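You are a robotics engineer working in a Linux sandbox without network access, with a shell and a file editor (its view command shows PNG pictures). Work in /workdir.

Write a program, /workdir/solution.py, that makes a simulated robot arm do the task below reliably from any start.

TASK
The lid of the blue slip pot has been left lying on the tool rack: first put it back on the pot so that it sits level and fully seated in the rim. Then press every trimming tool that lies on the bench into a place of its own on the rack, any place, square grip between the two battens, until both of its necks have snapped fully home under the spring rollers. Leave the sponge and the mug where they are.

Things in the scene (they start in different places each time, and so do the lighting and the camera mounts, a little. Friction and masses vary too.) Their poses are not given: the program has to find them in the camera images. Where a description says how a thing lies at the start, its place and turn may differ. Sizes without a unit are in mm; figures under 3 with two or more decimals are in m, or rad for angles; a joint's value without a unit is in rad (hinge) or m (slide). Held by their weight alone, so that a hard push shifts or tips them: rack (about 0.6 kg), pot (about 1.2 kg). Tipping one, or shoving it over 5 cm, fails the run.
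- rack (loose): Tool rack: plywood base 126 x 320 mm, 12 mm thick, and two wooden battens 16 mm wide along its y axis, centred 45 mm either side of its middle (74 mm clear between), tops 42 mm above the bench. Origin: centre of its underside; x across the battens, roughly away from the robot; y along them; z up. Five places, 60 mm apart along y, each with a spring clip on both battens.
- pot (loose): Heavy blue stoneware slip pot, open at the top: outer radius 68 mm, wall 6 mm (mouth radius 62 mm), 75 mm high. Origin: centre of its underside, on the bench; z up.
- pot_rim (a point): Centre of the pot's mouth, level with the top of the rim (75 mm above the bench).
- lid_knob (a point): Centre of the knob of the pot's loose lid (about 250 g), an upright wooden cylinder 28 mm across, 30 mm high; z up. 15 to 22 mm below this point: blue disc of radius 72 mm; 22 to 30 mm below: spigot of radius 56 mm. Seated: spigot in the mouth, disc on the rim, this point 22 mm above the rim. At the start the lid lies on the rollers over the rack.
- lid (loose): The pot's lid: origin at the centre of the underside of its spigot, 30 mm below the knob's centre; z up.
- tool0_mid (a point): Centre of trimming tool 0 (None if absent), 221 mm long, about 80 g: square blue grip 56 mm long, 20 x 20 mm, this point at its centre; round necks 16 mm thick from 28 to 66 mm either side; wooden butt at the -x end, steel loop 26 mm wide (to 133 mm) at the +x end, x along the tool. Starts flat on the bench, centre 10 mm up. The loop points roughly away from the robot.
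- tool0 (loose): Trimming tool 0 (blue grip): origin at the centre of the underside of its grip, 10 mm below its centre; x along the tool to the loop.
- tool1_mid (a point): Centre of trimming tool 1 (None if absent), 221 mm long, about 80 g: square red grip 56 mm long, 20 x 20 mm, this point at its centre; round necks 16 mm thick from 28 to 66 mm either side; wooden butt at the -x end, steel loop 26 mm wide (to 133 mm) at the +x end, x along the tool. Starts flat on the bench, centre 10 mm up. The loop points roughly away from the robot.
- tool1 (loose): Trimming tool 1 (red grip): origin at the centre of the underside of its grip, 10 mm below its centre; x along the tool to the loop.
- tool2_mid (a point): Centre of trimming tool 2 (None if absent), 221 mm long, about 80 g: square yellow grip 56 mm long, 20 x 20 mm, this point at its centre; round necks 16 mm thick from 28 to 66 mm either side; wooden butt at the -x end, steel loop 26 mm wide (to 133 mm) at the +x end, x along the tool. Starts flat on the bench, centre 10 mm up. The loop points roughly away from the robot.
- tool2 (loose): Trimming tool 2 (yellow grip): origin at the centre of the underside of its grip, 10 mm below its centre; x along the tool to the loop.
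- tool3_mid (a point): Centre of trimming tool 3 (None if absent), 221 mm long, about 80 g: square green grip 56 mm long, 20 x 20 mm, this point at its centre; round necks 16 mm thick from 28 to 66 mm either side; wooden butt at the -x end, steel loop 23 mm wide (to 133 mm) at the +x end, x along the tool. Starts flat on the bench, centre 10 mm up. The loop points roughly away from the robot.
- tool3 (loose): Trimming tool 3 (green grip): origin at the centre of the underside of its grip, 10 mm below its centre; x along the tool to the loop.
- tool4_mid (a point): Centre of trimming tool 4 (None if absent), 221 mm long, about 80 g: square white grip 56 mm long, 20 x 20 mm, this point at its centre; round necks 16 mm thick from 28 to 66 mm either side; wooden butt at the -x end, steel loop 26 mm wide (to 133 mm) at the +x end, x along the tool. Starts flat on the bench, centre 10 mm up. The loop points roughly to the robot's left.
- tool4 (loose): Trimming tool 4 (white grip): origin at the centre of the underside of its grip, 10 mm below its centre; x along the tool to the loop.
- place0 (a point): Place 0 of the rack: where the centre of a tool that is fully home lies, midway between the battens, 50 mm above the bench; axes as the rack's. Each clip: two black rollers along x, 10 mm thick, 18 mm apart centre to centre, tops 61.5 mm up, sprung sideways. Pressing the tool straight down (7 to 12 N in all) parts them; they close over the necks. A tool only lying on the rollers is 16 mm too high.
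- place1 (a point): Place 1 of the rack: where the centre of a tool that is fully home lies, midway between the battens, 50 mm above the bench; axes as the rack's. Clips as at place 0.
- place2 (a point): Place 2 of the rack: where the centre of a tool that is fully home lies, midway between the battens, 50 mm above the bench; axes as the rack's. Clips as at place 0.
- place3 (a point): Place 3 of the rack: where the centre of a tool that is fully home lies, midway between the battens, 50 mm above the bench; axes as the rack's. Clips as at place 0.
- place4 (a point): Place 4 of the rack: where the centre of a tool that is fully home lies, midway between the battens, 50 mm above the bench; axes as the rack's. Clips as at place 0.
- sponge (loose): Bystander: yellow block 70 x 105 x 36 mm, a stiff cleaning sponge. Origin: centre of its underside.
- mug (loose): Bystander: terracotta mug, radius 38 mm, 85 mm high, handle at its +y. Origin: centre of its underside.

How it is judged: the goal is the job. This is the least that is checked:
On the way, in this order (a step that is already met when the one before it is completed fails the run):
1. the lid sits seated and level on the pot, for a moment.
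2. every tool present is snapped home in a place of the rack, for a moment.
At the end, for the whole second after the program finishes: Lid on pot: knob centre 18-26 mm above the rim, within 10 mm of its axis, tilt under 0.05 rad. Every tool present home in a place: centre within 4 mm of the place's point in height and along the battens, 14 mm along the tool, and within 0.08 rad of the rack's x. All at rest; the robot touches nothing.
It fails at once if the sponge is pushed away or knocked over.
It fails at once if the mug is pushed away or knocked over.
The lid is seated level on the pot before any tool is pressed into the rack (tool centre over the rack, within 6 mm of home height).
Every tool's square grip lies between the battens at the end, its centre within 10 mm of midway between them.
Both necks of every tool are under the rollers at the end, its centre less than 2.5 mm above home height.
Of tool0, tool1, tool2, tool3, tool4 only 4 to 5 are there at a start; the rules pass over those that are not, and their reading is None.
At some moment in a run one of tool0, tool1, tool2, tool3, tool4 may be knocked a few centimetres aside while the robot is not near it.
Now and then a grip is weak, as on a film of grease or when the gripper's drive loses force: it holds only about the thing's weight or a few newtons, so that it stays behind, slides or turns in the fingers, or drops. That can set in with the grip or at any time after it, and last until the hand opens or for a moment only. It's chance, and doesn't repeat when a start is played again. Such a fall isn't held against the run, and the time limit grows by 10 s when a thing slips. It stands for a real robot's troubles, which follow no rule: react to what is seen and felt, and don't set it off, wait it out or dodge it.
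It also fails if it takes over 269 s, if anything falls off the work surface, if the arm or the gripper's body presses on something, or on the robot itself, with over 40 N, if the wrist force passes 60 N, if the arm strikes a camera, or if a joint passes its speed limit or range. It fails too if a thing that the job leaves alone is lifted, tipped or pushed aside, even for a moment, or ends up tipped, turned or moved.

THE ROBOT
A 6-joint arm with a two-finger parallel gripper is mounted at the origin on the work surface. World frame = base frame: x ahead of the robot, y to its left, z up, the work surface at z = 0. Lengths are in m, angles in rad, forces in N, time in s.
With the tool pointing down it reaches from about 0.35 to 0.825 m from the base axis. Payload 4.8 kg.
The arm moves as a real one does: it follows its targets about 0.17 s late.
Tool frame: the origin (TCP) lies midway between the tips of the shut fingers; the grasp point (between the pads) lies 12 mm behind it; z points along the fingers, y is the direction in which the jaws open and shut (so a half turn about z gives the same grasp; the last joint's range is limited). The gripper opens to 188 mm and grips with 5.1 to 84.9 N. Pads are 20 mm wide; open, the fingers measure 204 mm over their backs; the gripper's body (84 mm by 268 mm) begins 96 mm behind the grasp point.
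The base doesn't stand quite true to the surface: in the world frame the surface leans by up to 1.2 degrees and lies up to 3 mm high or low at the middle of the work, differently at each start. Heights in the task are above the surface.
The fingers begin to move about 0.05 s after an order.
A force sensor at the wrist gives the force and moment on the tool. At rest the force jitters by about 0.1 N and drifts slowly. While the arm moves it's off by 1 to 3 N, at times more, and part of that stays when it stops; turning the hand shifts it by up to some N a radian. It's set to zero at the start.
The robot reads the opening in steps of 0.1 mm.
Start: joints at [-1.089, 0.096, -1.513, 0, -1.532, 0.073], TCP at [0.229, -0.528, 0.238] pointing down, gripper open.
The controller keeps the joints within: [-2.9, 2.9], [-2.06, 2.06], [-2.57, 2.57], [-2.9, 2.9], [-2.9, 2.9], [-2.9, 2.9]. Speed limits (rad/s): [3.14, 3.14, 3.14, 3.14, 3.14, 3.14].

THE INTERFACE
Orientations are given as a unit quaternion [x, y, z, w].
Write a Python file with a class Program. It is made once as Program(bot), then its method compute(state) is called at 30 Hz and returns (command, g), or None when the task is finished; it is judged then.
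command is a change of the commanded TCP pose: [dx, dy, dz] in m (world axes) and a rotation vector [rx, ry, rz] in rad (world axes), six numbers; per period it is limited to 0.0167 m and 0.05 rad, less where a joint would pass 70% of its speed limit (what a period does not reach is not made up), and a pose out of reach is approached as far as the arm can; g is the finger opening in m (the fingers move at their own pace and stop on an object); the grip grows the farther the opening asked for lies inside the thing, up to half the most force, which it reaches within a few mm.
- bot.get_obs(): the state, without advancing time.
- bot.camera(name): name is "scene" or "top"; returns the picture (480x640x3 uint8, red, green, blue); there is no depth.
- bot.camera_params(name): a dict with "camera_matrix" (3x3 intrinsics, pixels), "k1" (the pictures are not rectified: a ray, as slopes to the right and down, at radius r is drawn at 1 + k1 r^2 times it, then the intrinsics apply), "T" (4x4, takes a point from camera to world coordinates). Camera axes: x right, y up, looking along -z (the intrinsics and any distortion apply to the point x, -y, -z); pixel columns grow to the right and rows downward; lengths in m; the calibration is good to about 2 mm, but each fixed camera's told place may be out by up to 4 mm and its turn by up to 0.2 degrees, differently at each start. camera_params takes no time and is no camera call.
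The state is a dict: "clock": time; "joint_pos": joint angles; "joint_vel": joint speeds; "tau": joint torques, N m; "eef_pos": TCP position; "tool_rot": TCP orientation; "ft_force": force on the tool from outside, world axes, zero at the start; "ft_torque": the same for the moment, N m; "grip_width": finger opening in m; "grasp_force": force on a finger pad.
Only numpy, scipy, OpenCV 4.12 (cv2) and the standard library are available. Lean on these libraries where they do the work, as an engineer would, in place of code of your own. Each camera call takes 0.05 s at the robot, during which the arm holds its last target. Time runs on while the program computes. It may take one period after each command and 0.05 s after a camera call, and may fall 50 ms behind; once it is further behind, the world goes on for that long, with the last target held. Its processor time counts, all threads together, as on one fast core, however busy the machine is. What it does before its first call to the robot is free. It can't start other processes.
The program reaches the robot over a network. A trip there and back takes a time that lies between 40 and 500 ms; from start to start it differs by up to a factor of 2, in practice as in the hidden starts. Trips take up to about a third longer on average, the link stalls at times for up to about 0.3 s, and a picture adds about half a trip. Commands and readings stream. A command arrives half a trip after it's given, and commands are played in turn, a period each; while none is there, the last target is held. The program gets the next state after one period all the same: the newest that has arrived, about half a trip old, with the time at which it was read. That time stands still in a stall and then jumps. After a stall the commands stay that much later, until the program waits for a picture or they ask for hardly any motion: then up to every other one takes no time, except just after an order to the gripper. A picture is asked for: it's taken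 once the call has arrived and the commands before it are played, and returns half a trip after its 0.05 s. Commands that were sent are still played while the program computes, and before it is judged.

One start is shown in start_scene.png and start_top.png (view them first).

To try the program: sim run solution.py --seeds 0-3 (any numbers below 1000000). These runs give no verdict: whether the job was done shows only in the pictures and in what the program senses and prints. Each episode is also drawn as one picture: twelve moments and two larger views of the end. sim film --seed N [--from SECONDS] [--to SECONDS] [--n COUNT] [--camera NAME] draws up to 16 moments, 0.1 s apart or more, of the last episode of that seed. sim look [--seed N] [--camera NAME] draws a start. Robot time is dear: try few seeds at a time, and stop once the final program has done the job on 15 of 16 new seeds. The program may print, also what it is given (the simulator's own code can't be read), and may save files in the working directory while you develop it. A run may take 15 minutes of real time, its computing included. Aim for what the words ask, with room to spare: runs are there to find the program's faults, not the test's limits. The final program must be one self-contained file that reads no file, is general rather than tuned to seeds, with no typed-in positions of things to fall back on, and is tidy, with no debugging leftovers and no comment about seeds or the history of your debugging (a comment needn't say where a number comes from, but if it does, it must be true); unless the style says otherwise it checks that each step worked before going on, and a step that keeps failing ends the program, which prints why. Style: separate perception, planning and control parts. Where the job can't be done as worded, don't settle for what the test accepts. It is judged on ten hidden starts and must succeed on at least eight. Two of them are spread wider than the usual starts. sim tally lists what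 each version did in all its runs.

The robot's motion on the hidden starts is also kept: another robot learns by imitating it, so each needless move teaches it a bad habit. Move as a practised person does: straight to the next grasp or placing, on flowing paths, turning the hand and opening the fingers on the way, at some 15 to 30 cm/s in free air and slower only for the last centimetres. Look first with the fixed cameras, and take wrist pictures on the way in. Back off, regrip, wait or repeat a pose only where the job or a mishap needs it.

View /workdir/start_scene.png

View /workdir/start_top.png

```bash
cd /workdir; ls -la; sim --help; sim run --help; sim look --help; sim film --help; nproc; python3 -c "import numpy,scipy,cv2;print(numpy.__version__,scipy.__version__,cv2.__version__)"
```

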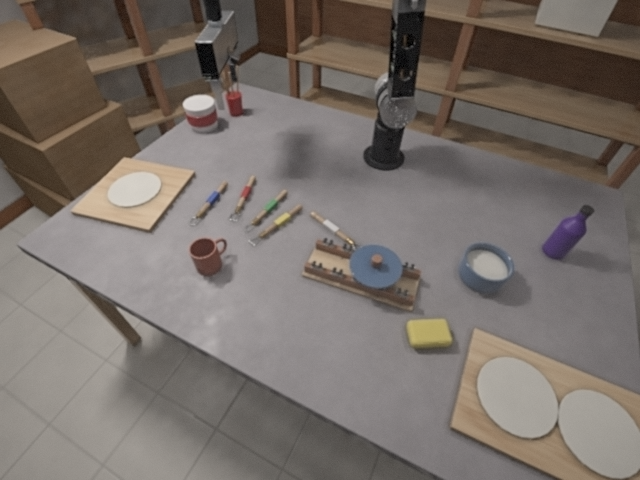

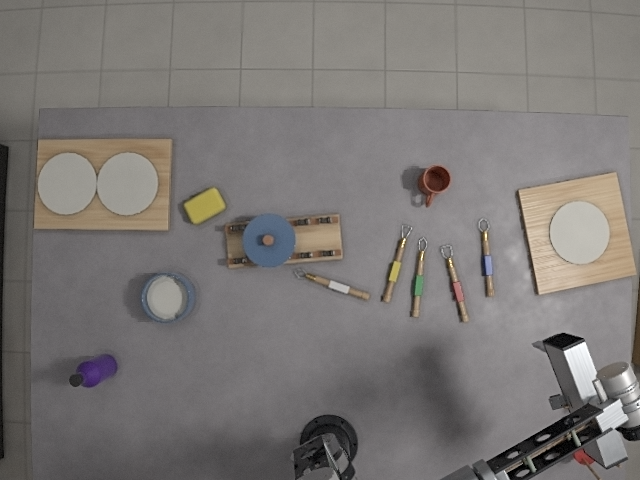

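```text
total 756
drwxr-xr-x  3 agent agent   4096 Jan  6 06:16 .
drwxr-xr-x 23 root  root    4096 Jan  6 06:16 ..
drwxr-xr-x  2 agent agent   4096 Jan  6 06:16 pics
-rw-r--r--  1 agent agent 386739 Jan  1  1970 start_scene.png
-rw-r--r--  1 agent agent 369332 Jan  1  1970 start_top.png
usage: sim [-h] {run,look,film,tally} ...

positional arguments:
  {run,look,film,tally}

options:
  -h, --help            show this help message and exit
usage: sim run [-h] [--seeds SEEDS] [--film] program

positional arguments:
  program

options:
  -h, --help     show this help message and exit
  --seeds SEEDS
  --film
usage: sim look [-h] [--seed SEED] [--camera CAMERA]

options:
  -h, --help       show this help message and exit
  --seed SEED
  --camera CAMERA
usage: sim film [-h] [--seed SEED] [--from START] [--to STOP] [--n N]
                [--camera CAMERA]

options:
  -h, --help       show this help message and exit
  --seed SEED
  --from START
  --to STOP
  --n N
  --camera CAMERA
4
2.3.5 1.16.1 4.12.0
```

```bash
cd /workdir; mkdir -p data; cat > grab.py <<'E'
import numpy as np, pickle, time, os
class Program:
    def __init__(s,bot):
        s.bot=bot
        o=bot.get_obs()
        d={'obs':o}
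        for c in('top','scene'):
            d[c]=[bot.camera(c) for _ in range(2)]; d[c+'_p']=bot.camera_params(c)
            print(c,d[c+'_p'])
        print(o, bot.get_obs()['clock'])
        n=len(os.listdir('data'))
        pickle.dump(d,open(f'data/g{time.time_ns()}.pkl','wb'))
    def compute(s,st): return None
E
time sim run grab.py --seeds 0-1; ls -la data pics; sim look --seed 2; sim tally
```

```text
seed 0: ran (1.8 s)
  peaks (forces smoothed over 0.04 s; joint_speed as a share of its limit): {'wrist_N': 0.04, 'joint_speed': 0.0}
  printed:
    top {'camera_matrix': array([[524.13422561,   0.        , 320.89497399],
           [  0.        , 524.13422561, 239.90380907],
           [  0.        ,   0.        ,   1.        ]]), 'k1': -0.11221888303889663, 'T': array([[-0.00593599,  0.99764657, -0.0683087 ,  0.49061175],
           [-0.99993841, -0.00656246, -0.00895046, -0.0106963 ],
           [-0.00937767,  0.06825136,  0.99762408,  1.43457231],
           [ 0.        ,  0.        ,  0.        ,  1.        ]])}
    scene {'camera_matrix': array([[351.80037475,   0.        , 319.06049262],
           [  0.        , 351.80037475, 240.3518616 ],
           [  0.        ,   0.        ,   1.        ]]), 'k1': -0.03902046631257191, 'T': array([[-0.4402128 , -0.70172146,  0.56017827,  1.14166594],
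           [ 0.89774825, -0.35519979,  0.26054019,  0.28250137],
           [ 0.01614856,  0.61759218,  0.7863327 ,  0.87779595],
           [ 0.        ,  0.        ,  0.        ,  1.        ]])}
    {'clock': 0.0, 'joint_pos': array([-1.08852307,  0.09645525, -1.51321229,  0.00457419, -1.52924965,
            0.07331212]), 'joint_vel': array([ 0.00130392, -0.00118026, -0.00176808, -0.00073833, -0.00216845,
           -0.00033108]), 'tau': array([-1.20125895e-01, -3.43369454e+01,  2.58408561e+01, -1.22602830e+00,
           -2.66495599e-01,  7.14066640e-03]), 'eef_pos': array([ 0.23082645, -0.52760734,  0.23813161]), 'tool_rot': array([ 0.83590605, -0.54886617,  0.00227988, -0.00134685]), 'ft_force': array([0., 0., 0.]), 'ft_torque': array([-5.96104458e-05, -8.38738016e-04,  5.07361349e-04]), 'grasp_force': 0.0, 'grip_width': 0.188136} 0.475
seed 1: ran (1.81 s)
  peaks (forces smoothed over 0.04 s; joint_speed as a share of its limit): {'wrist_N': 2.16, 'joint_speed': 0.01}
  printed:
    top {'camera_matrix': array([[524.13422561,   0.        , 320.89497399],
           [  0.        , 524.13422561, 239.90380907],
           [  0.        ,   0.        ,   1.        ]]), 'k1': -0.11221888303889663, 'T': array([[-2.02323717e-02,  9.97984070e-01, -6.01535321e-02,
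             4.99195490e-01],
           [-9.99795292e-01, -2.02053061e-02,  1.05823099e-03,
             1.66876105e-02],
           [-1.59322861e-04,  6.01626287e-02,  9.98188576e-01,
             1.45603954e+00],
           [ 0.00000000e+00,  0.00000000e+00,  0.00000000e+00,
             1.00000000e+00]])}
    scene {'camera_matrix': array([[351.80037475,   0.        , 319.06049262],
           [  0.        , 351.80037475, 240.3518616 ],
           [  0.        ,   0.        ,   1.        ]]), 'k1': -0.03902046631257191, 'T': array([[-0.3971649 , -0.70067058,  0.59272318,  1.15703442],
           [ 0.91767624, -0.31123394,  0.24698937,  0.27116827],
           [ 0.01141739,  0.64202349,  0.76659995,  0.8258868 ],
           [ 0.        ,  0.        ,  0.        ,  1.        ]])}
    {'clock': 0.0, 'joint_pos': array([-1.09269591,  0.10091809, -1.51941001,  0.00448378, -1.52845415,
            0.0731952 ]), 'joint_vel': array([-0.000777  , -0.00673747,  0.00713245, -0.00483823,  0.00567434,
            0.00162696]), 'tau': array([ 3.65375848e-01, -2.22294177e+01,  1.94964989e+01, -1.17893196e+00,
           -2.38492502e-01,  1.68136003e-02]), 'eef_pos': array([ 0.22758951, -0.52664456,  0.23225868]), 'tool_rot': array([ 0.83478062, -0.55056641, -0.00204497, -0.00370891]), 'ft_force': array([0., 0., 0.]), 'ft_torque': array([0.00972145, 0.00648059, 0.00366315]), 'grasp_force': 0.0, 'grip_width': 0.188136} 0.4833
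2 run
data:
total 7216
drwxr-xr-x 2 agent agent    4096 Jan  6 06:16 .
drwxr-xr-x 4 agent agent    4096 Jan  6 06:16 ..
-rw-r--r-- 1 agent agent 3687979 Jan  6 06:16 g1799216214110620595.pkl
-rw-r--r-- 1 agent agent 3687979 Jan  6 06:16 g1799216214142242516.pkl

pics:
total 8
drwxr-xr-x 2 agent agent 4096 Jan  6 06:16 .
drwxr-xr-x 4 agent agent 4096 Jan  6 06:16 ..
picture: /workdir/pics/look_1.png
version 1, grab.py: 2 runs, on seeds 0-1; peak wrist force 2 N, highest fall 0 mm, largest shift of a thing to be left alone 0 mm
The program as it stands hasn't run.

real	0m14.346s
user	0m0.039s
sys	0m0.017s
```

```bash
cd /workdir; sed -i "s/print(c,d\[c+'_p'\])/pass/; s/print(o, .*/pass/" grab.py; sim run grab.py --seeds 2-11 | grep -v peaks; cat > ld.py <<'E'
import pickle,glob,numpy as np,cv2
D=[pickle.load(open(f,'rb')) for f in sorted(glob.glob('data/g*.pkl'))]
def sv(p,im): cv2.imwrite('pics/'+p+'.png',im[...,::-1])
E
python3 -c "
from ld import *
for d in D: print(d['top_p']['T'][:3,3],d['scene_p']['T'][:3,3],d['top_p']['k1'],d['scene_p']['camera_matrix'][0], np.std(d['top'][0].astype(float)-d['top'][1]))
sv('tops',np.vstack([np.hstack([D[3*i+j]['top'][0] for j in range(3)]) for i in range(4)]))
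sv('scenes',np.vstack([np.hstack([D[3*i+j]['scene'][0] for j in range(3)]) for i in range(4)]))
"
```

View /workdir/pics/tops.png

View /workdir/pics/scenes.png

```text
seed 2: ran (1.89 s)
seed 3: ran (1.94 s)
seed 4: ran (1.78 s)
seed 5: ran (2.03 s, 0.07 s of it while the program computed)
seed 6: ran (1.92 s)
seed 7: ran (1.92 s)
seed 8: ran (1.87 s)
seed 9: ran (1.97 s)
seed 10: ran (1.88 s)
seed 11: ran (1.97 s)
10 run
[ 0.49061175 -0.0106963   1.43457231] [1.14166594 0.28250137 0.87779595] -0.11221888303889663 [351.80037475   0.         319.06049262] 1.9183203319875923
[0.49919549 0.01668761 1.45603954] [1.15703442 0.27116827 0.8258868 ] -0.11221888303889663 [351.80037475   0.         319.06049262] 1.9511575784897075
[0.47963027 0.01278009 1.45697224] [1.15826468 0.28483124 0.86532105] -0.11221888303889663 [351.80037475   0.         319.06049262] 2.1743021350778053
[0.49290205 0.00743503 1.46305607] [1.16773339 0.30962416 0.85413272] -0.11221888303889663 [351.80037475   0.         319.06049262] 2.0096396601444675
[0.48453338 0.00274216 1.44523746] [1.14704955 0.26399732 0.86232622] -0.11221888303889663 [351.80037475   0.         319.06049262] 2.140571765036612
[0.46909472 0.00769131 1.45488806] [1.14267983 0.27592312 0.87174017] -0.11221888303889663 [351.80037475   0.         319.06049262] 2.0204184506760425
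[ 0.53269697 -0.00394893  1.45013409] [1.1548513  0.28177098 0.86028605] -0.11221888303889663 [351.80037475   0.         319.06049262] 2.4090017568014335
[0.50275902 0.02435158 1.45872634] [1.16141582 0.3042023  0.83532545] -0.11221888303889663 [351.80037475   0.         319.06049262] 2.1076177963692926
[ 0.45890778 -0.01663632  1.43826994] [1.12825879 0.25977702 0.84521297] -0.11221888303889663 [351.80037475   0.         319.06049262] 1.9987462563355542
[0.51612754 0.02757371 1.44906757] [1.17928719 0.29166011 0.82934529] -0.11221888303889663 [351.80037475   0.         319.06049262] 2.5683224169055188
[ 0.53063043 -0.00389702  1.46675867] [1.15616075 0.2888614  0.85276087] -0.11221888303889663 [351.80037475   0.         319.06049262] 2.3249141729068157
[0.47072992 0.01723832 1.46096269] [1.12977989 0.31377036 0.85850837] -0.11221888303889663 [351.80037475   0.         319.06049262] 2.2230004157342758
```

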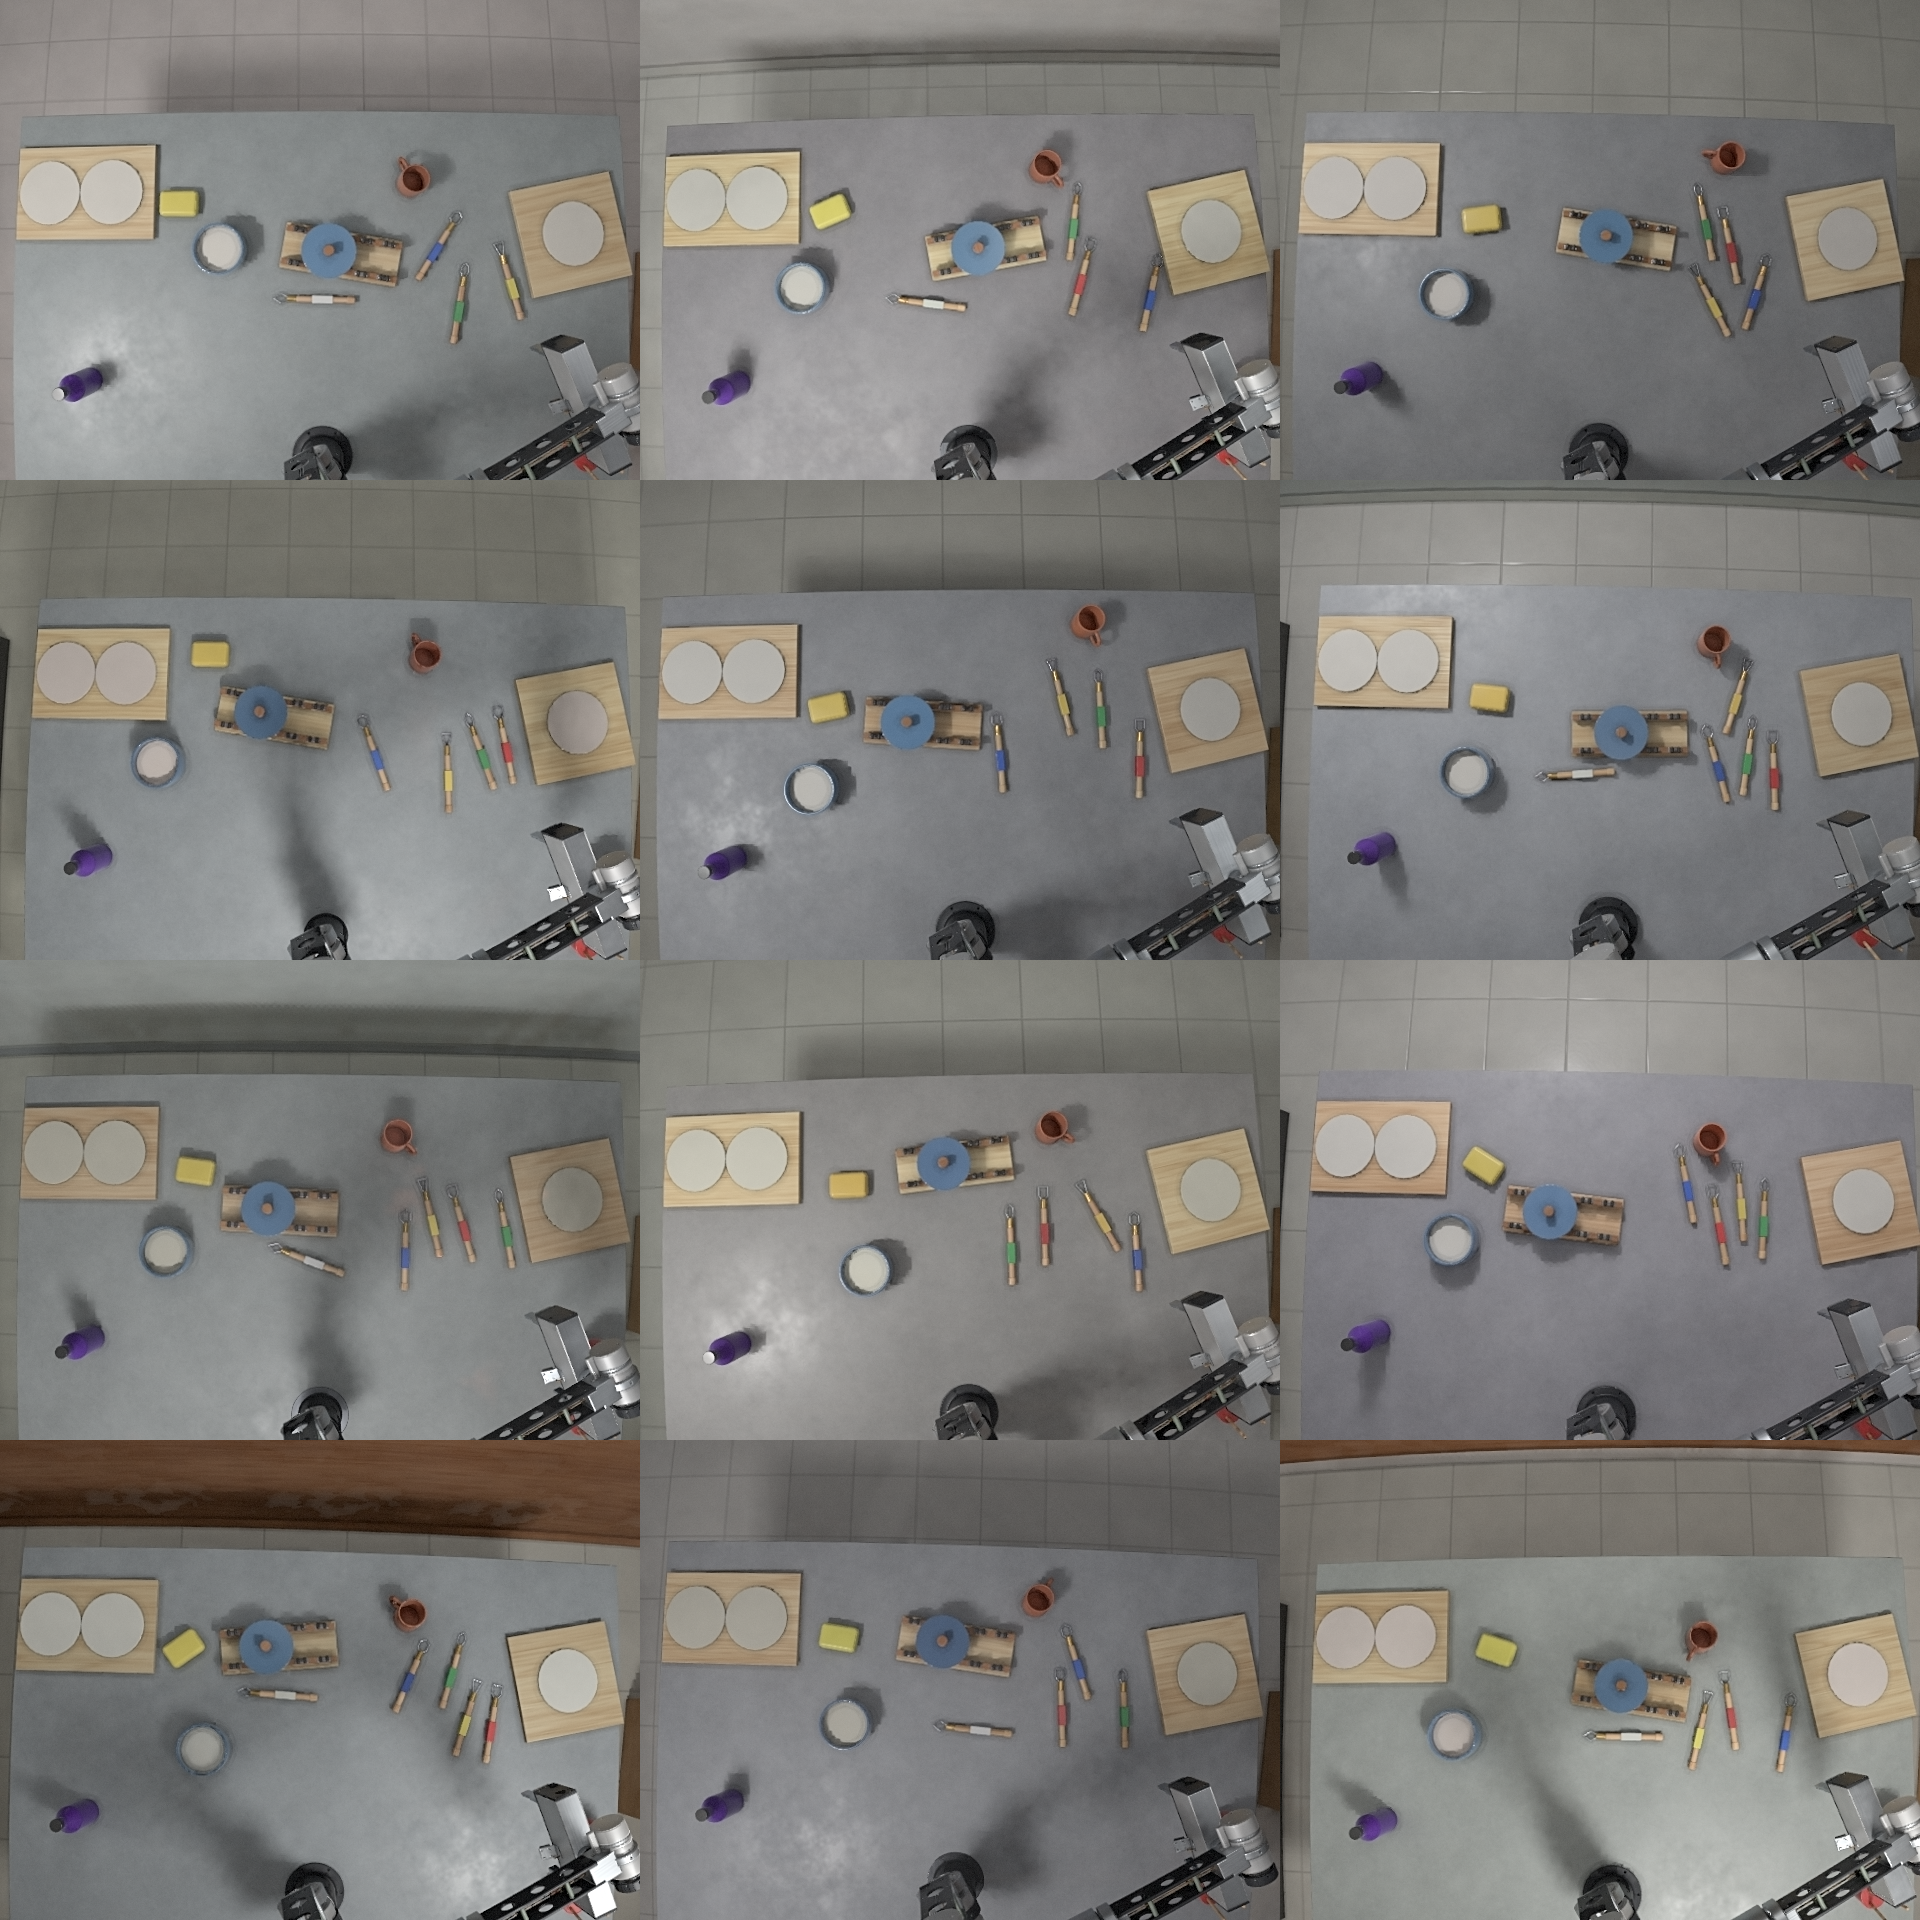

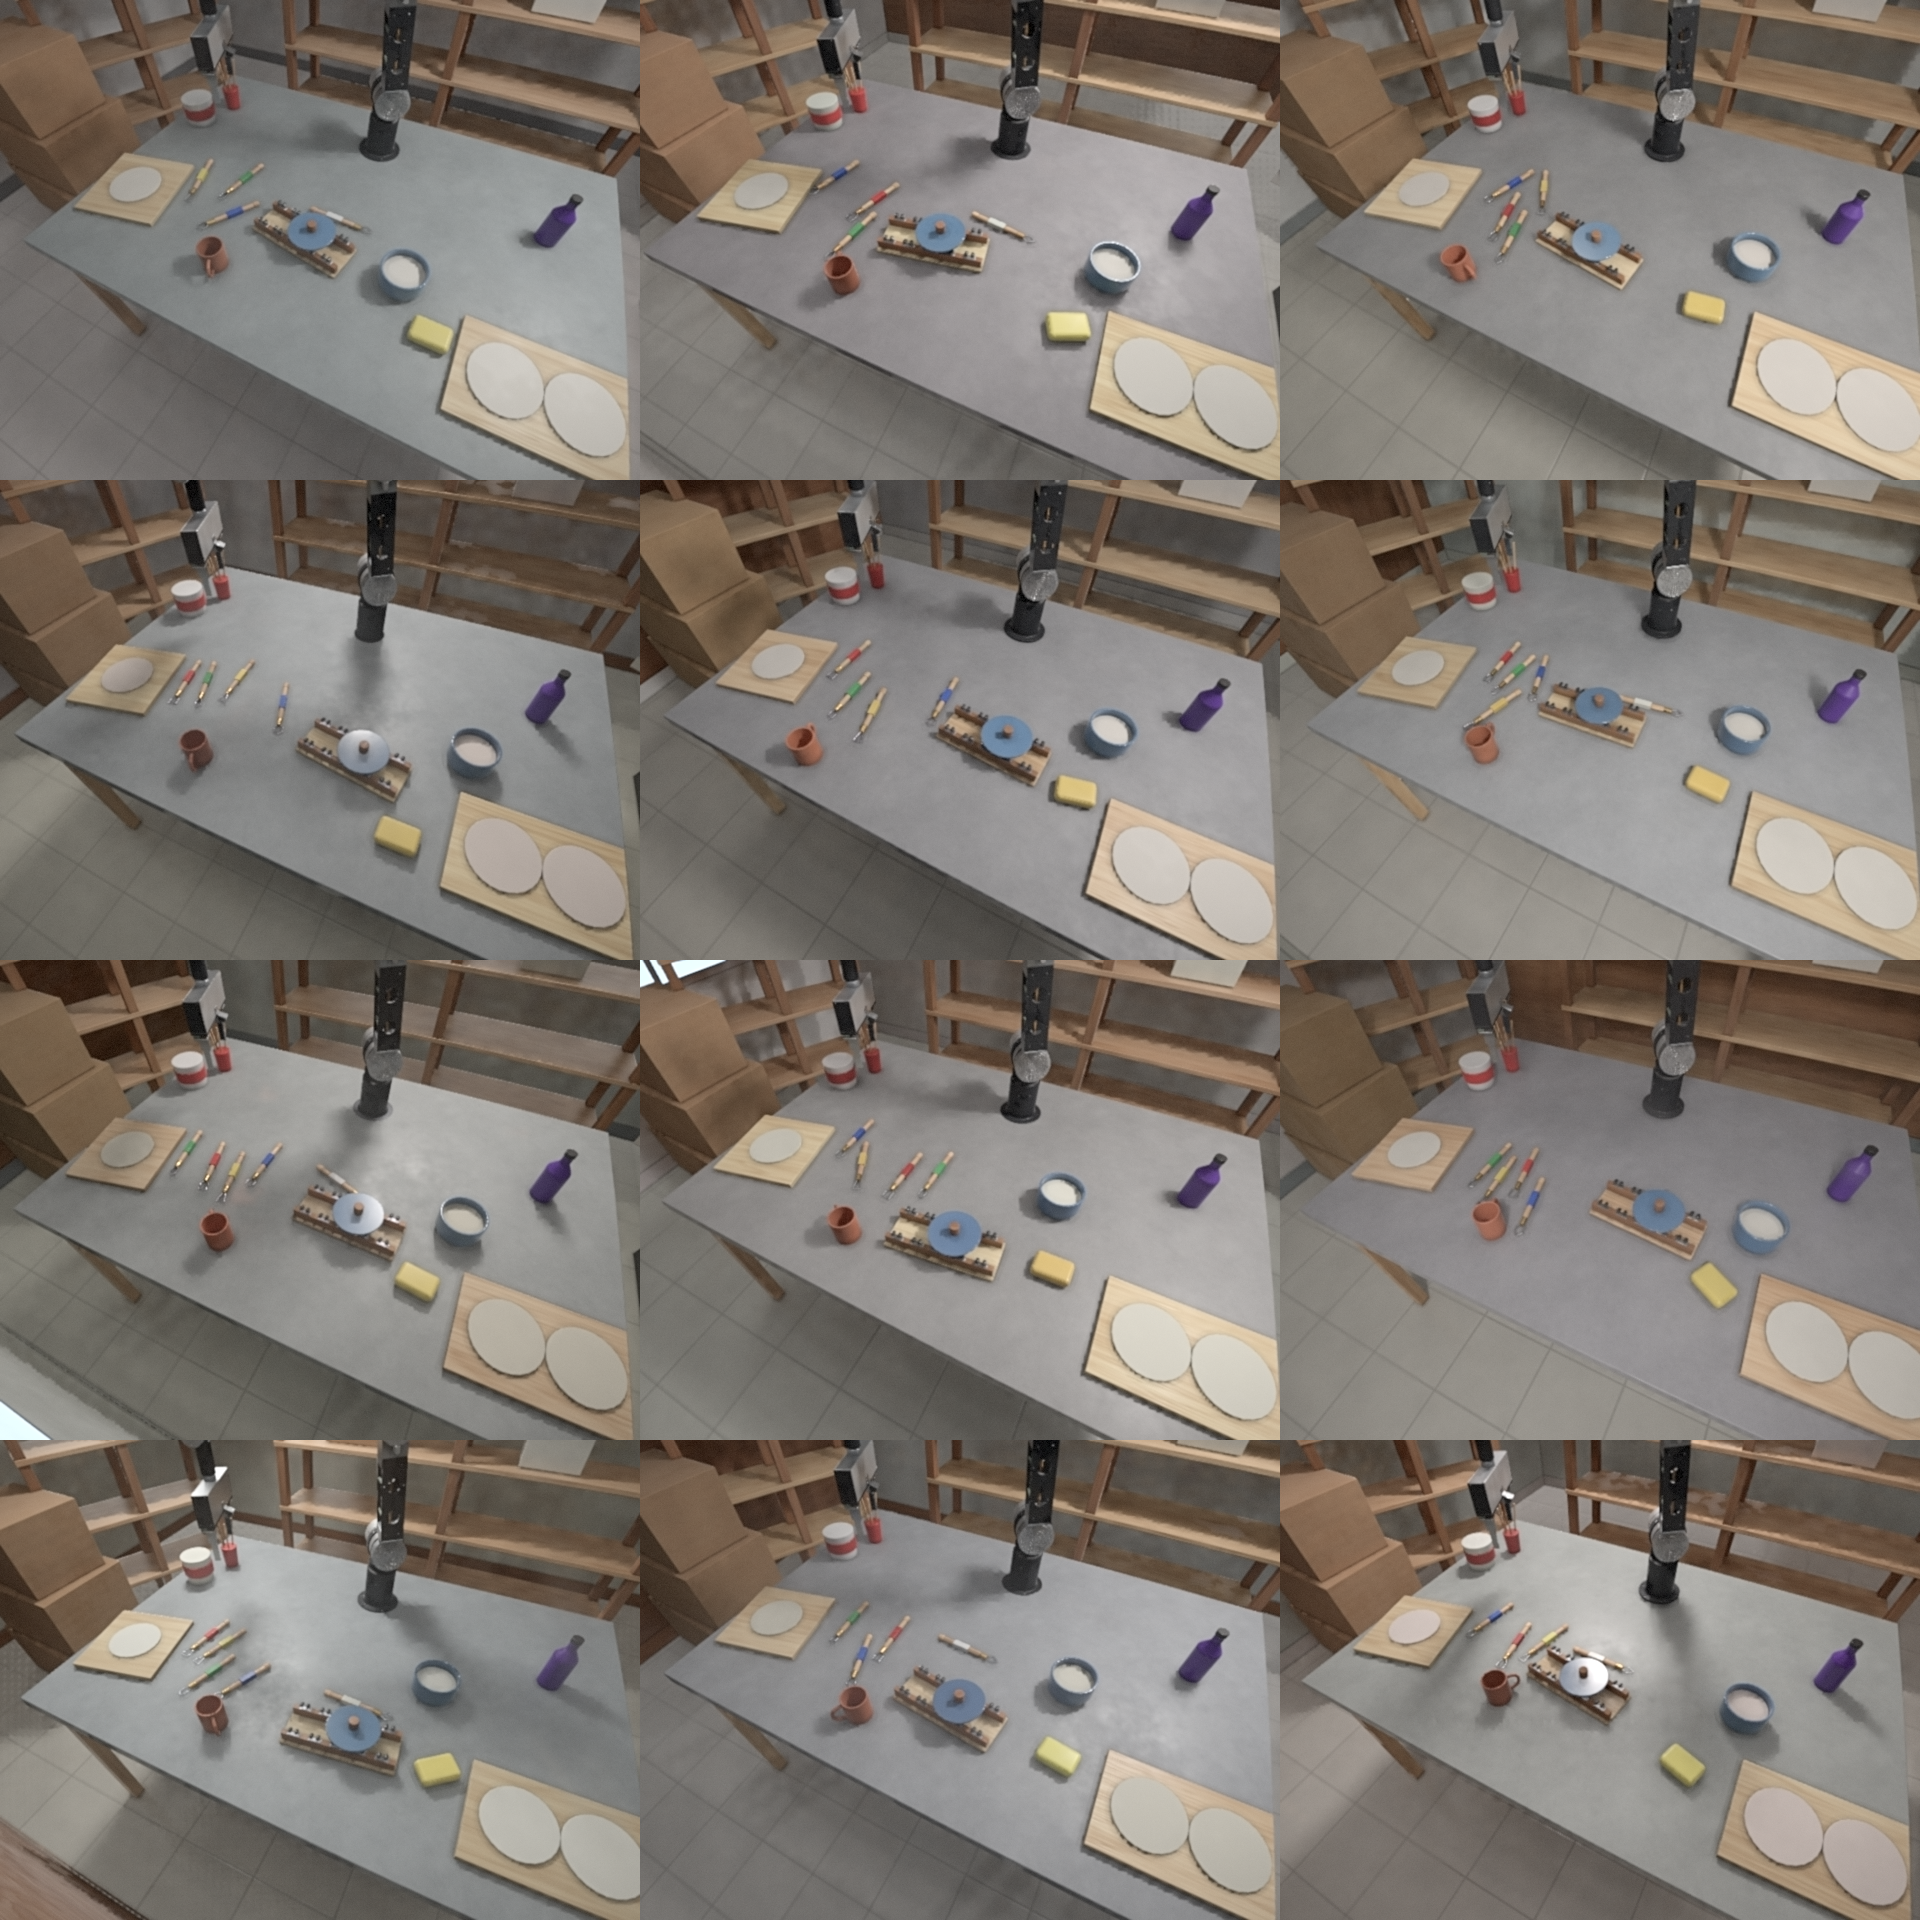

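```bash
cd /workdir; cat >> ld.py <<'E'
def proj(p,P):
    T=p['T'];K=p['camera_matrix']
    c=(P-T[:3,3])@T[:3,:3]
    x=c[...,0]/-c[...,2];y=-c[...,1]/-c[...,2]
    f=1+p['k1']*(x*x+y*y)
    return np.stack([K[0,0]*x*f+K[0,2],K[1,1]*y*f+K[1,2]],-1)
def ortho(im,p,z,x0,x1,y0,y1,res):
    X,Y=np.meshgrid(np.arange(x1,x0,-res),np.arange(y1,y0,-res),indexing='ij')
    uv=proj(p,np.stack([X,Y,np.full_like(X,z)],-1)).astype(np.float32)
    return cv2.remap(im,uv[...,0],uv[...,1],cv2.INTER_CUBIC)
E
python3 -c "
from ld import *
sv('o',np.vstack([ortho(D[i][c][0],D[i][c+'_p'],0.04,0.3,0.8,-0.6,0.55,0.0007) for i in (5,) for c in ('top','scene')]))
sv('o2',np.vstack([ortho(D[i][c][0],D[i][c+'_p'],0.04,0.3,0.8,-0.6,0.55,0.0007) for i in (6,11) for c in ('top',)]))
"
```

View /workdir/pics/o.png

View /workdir/pics/o2.png

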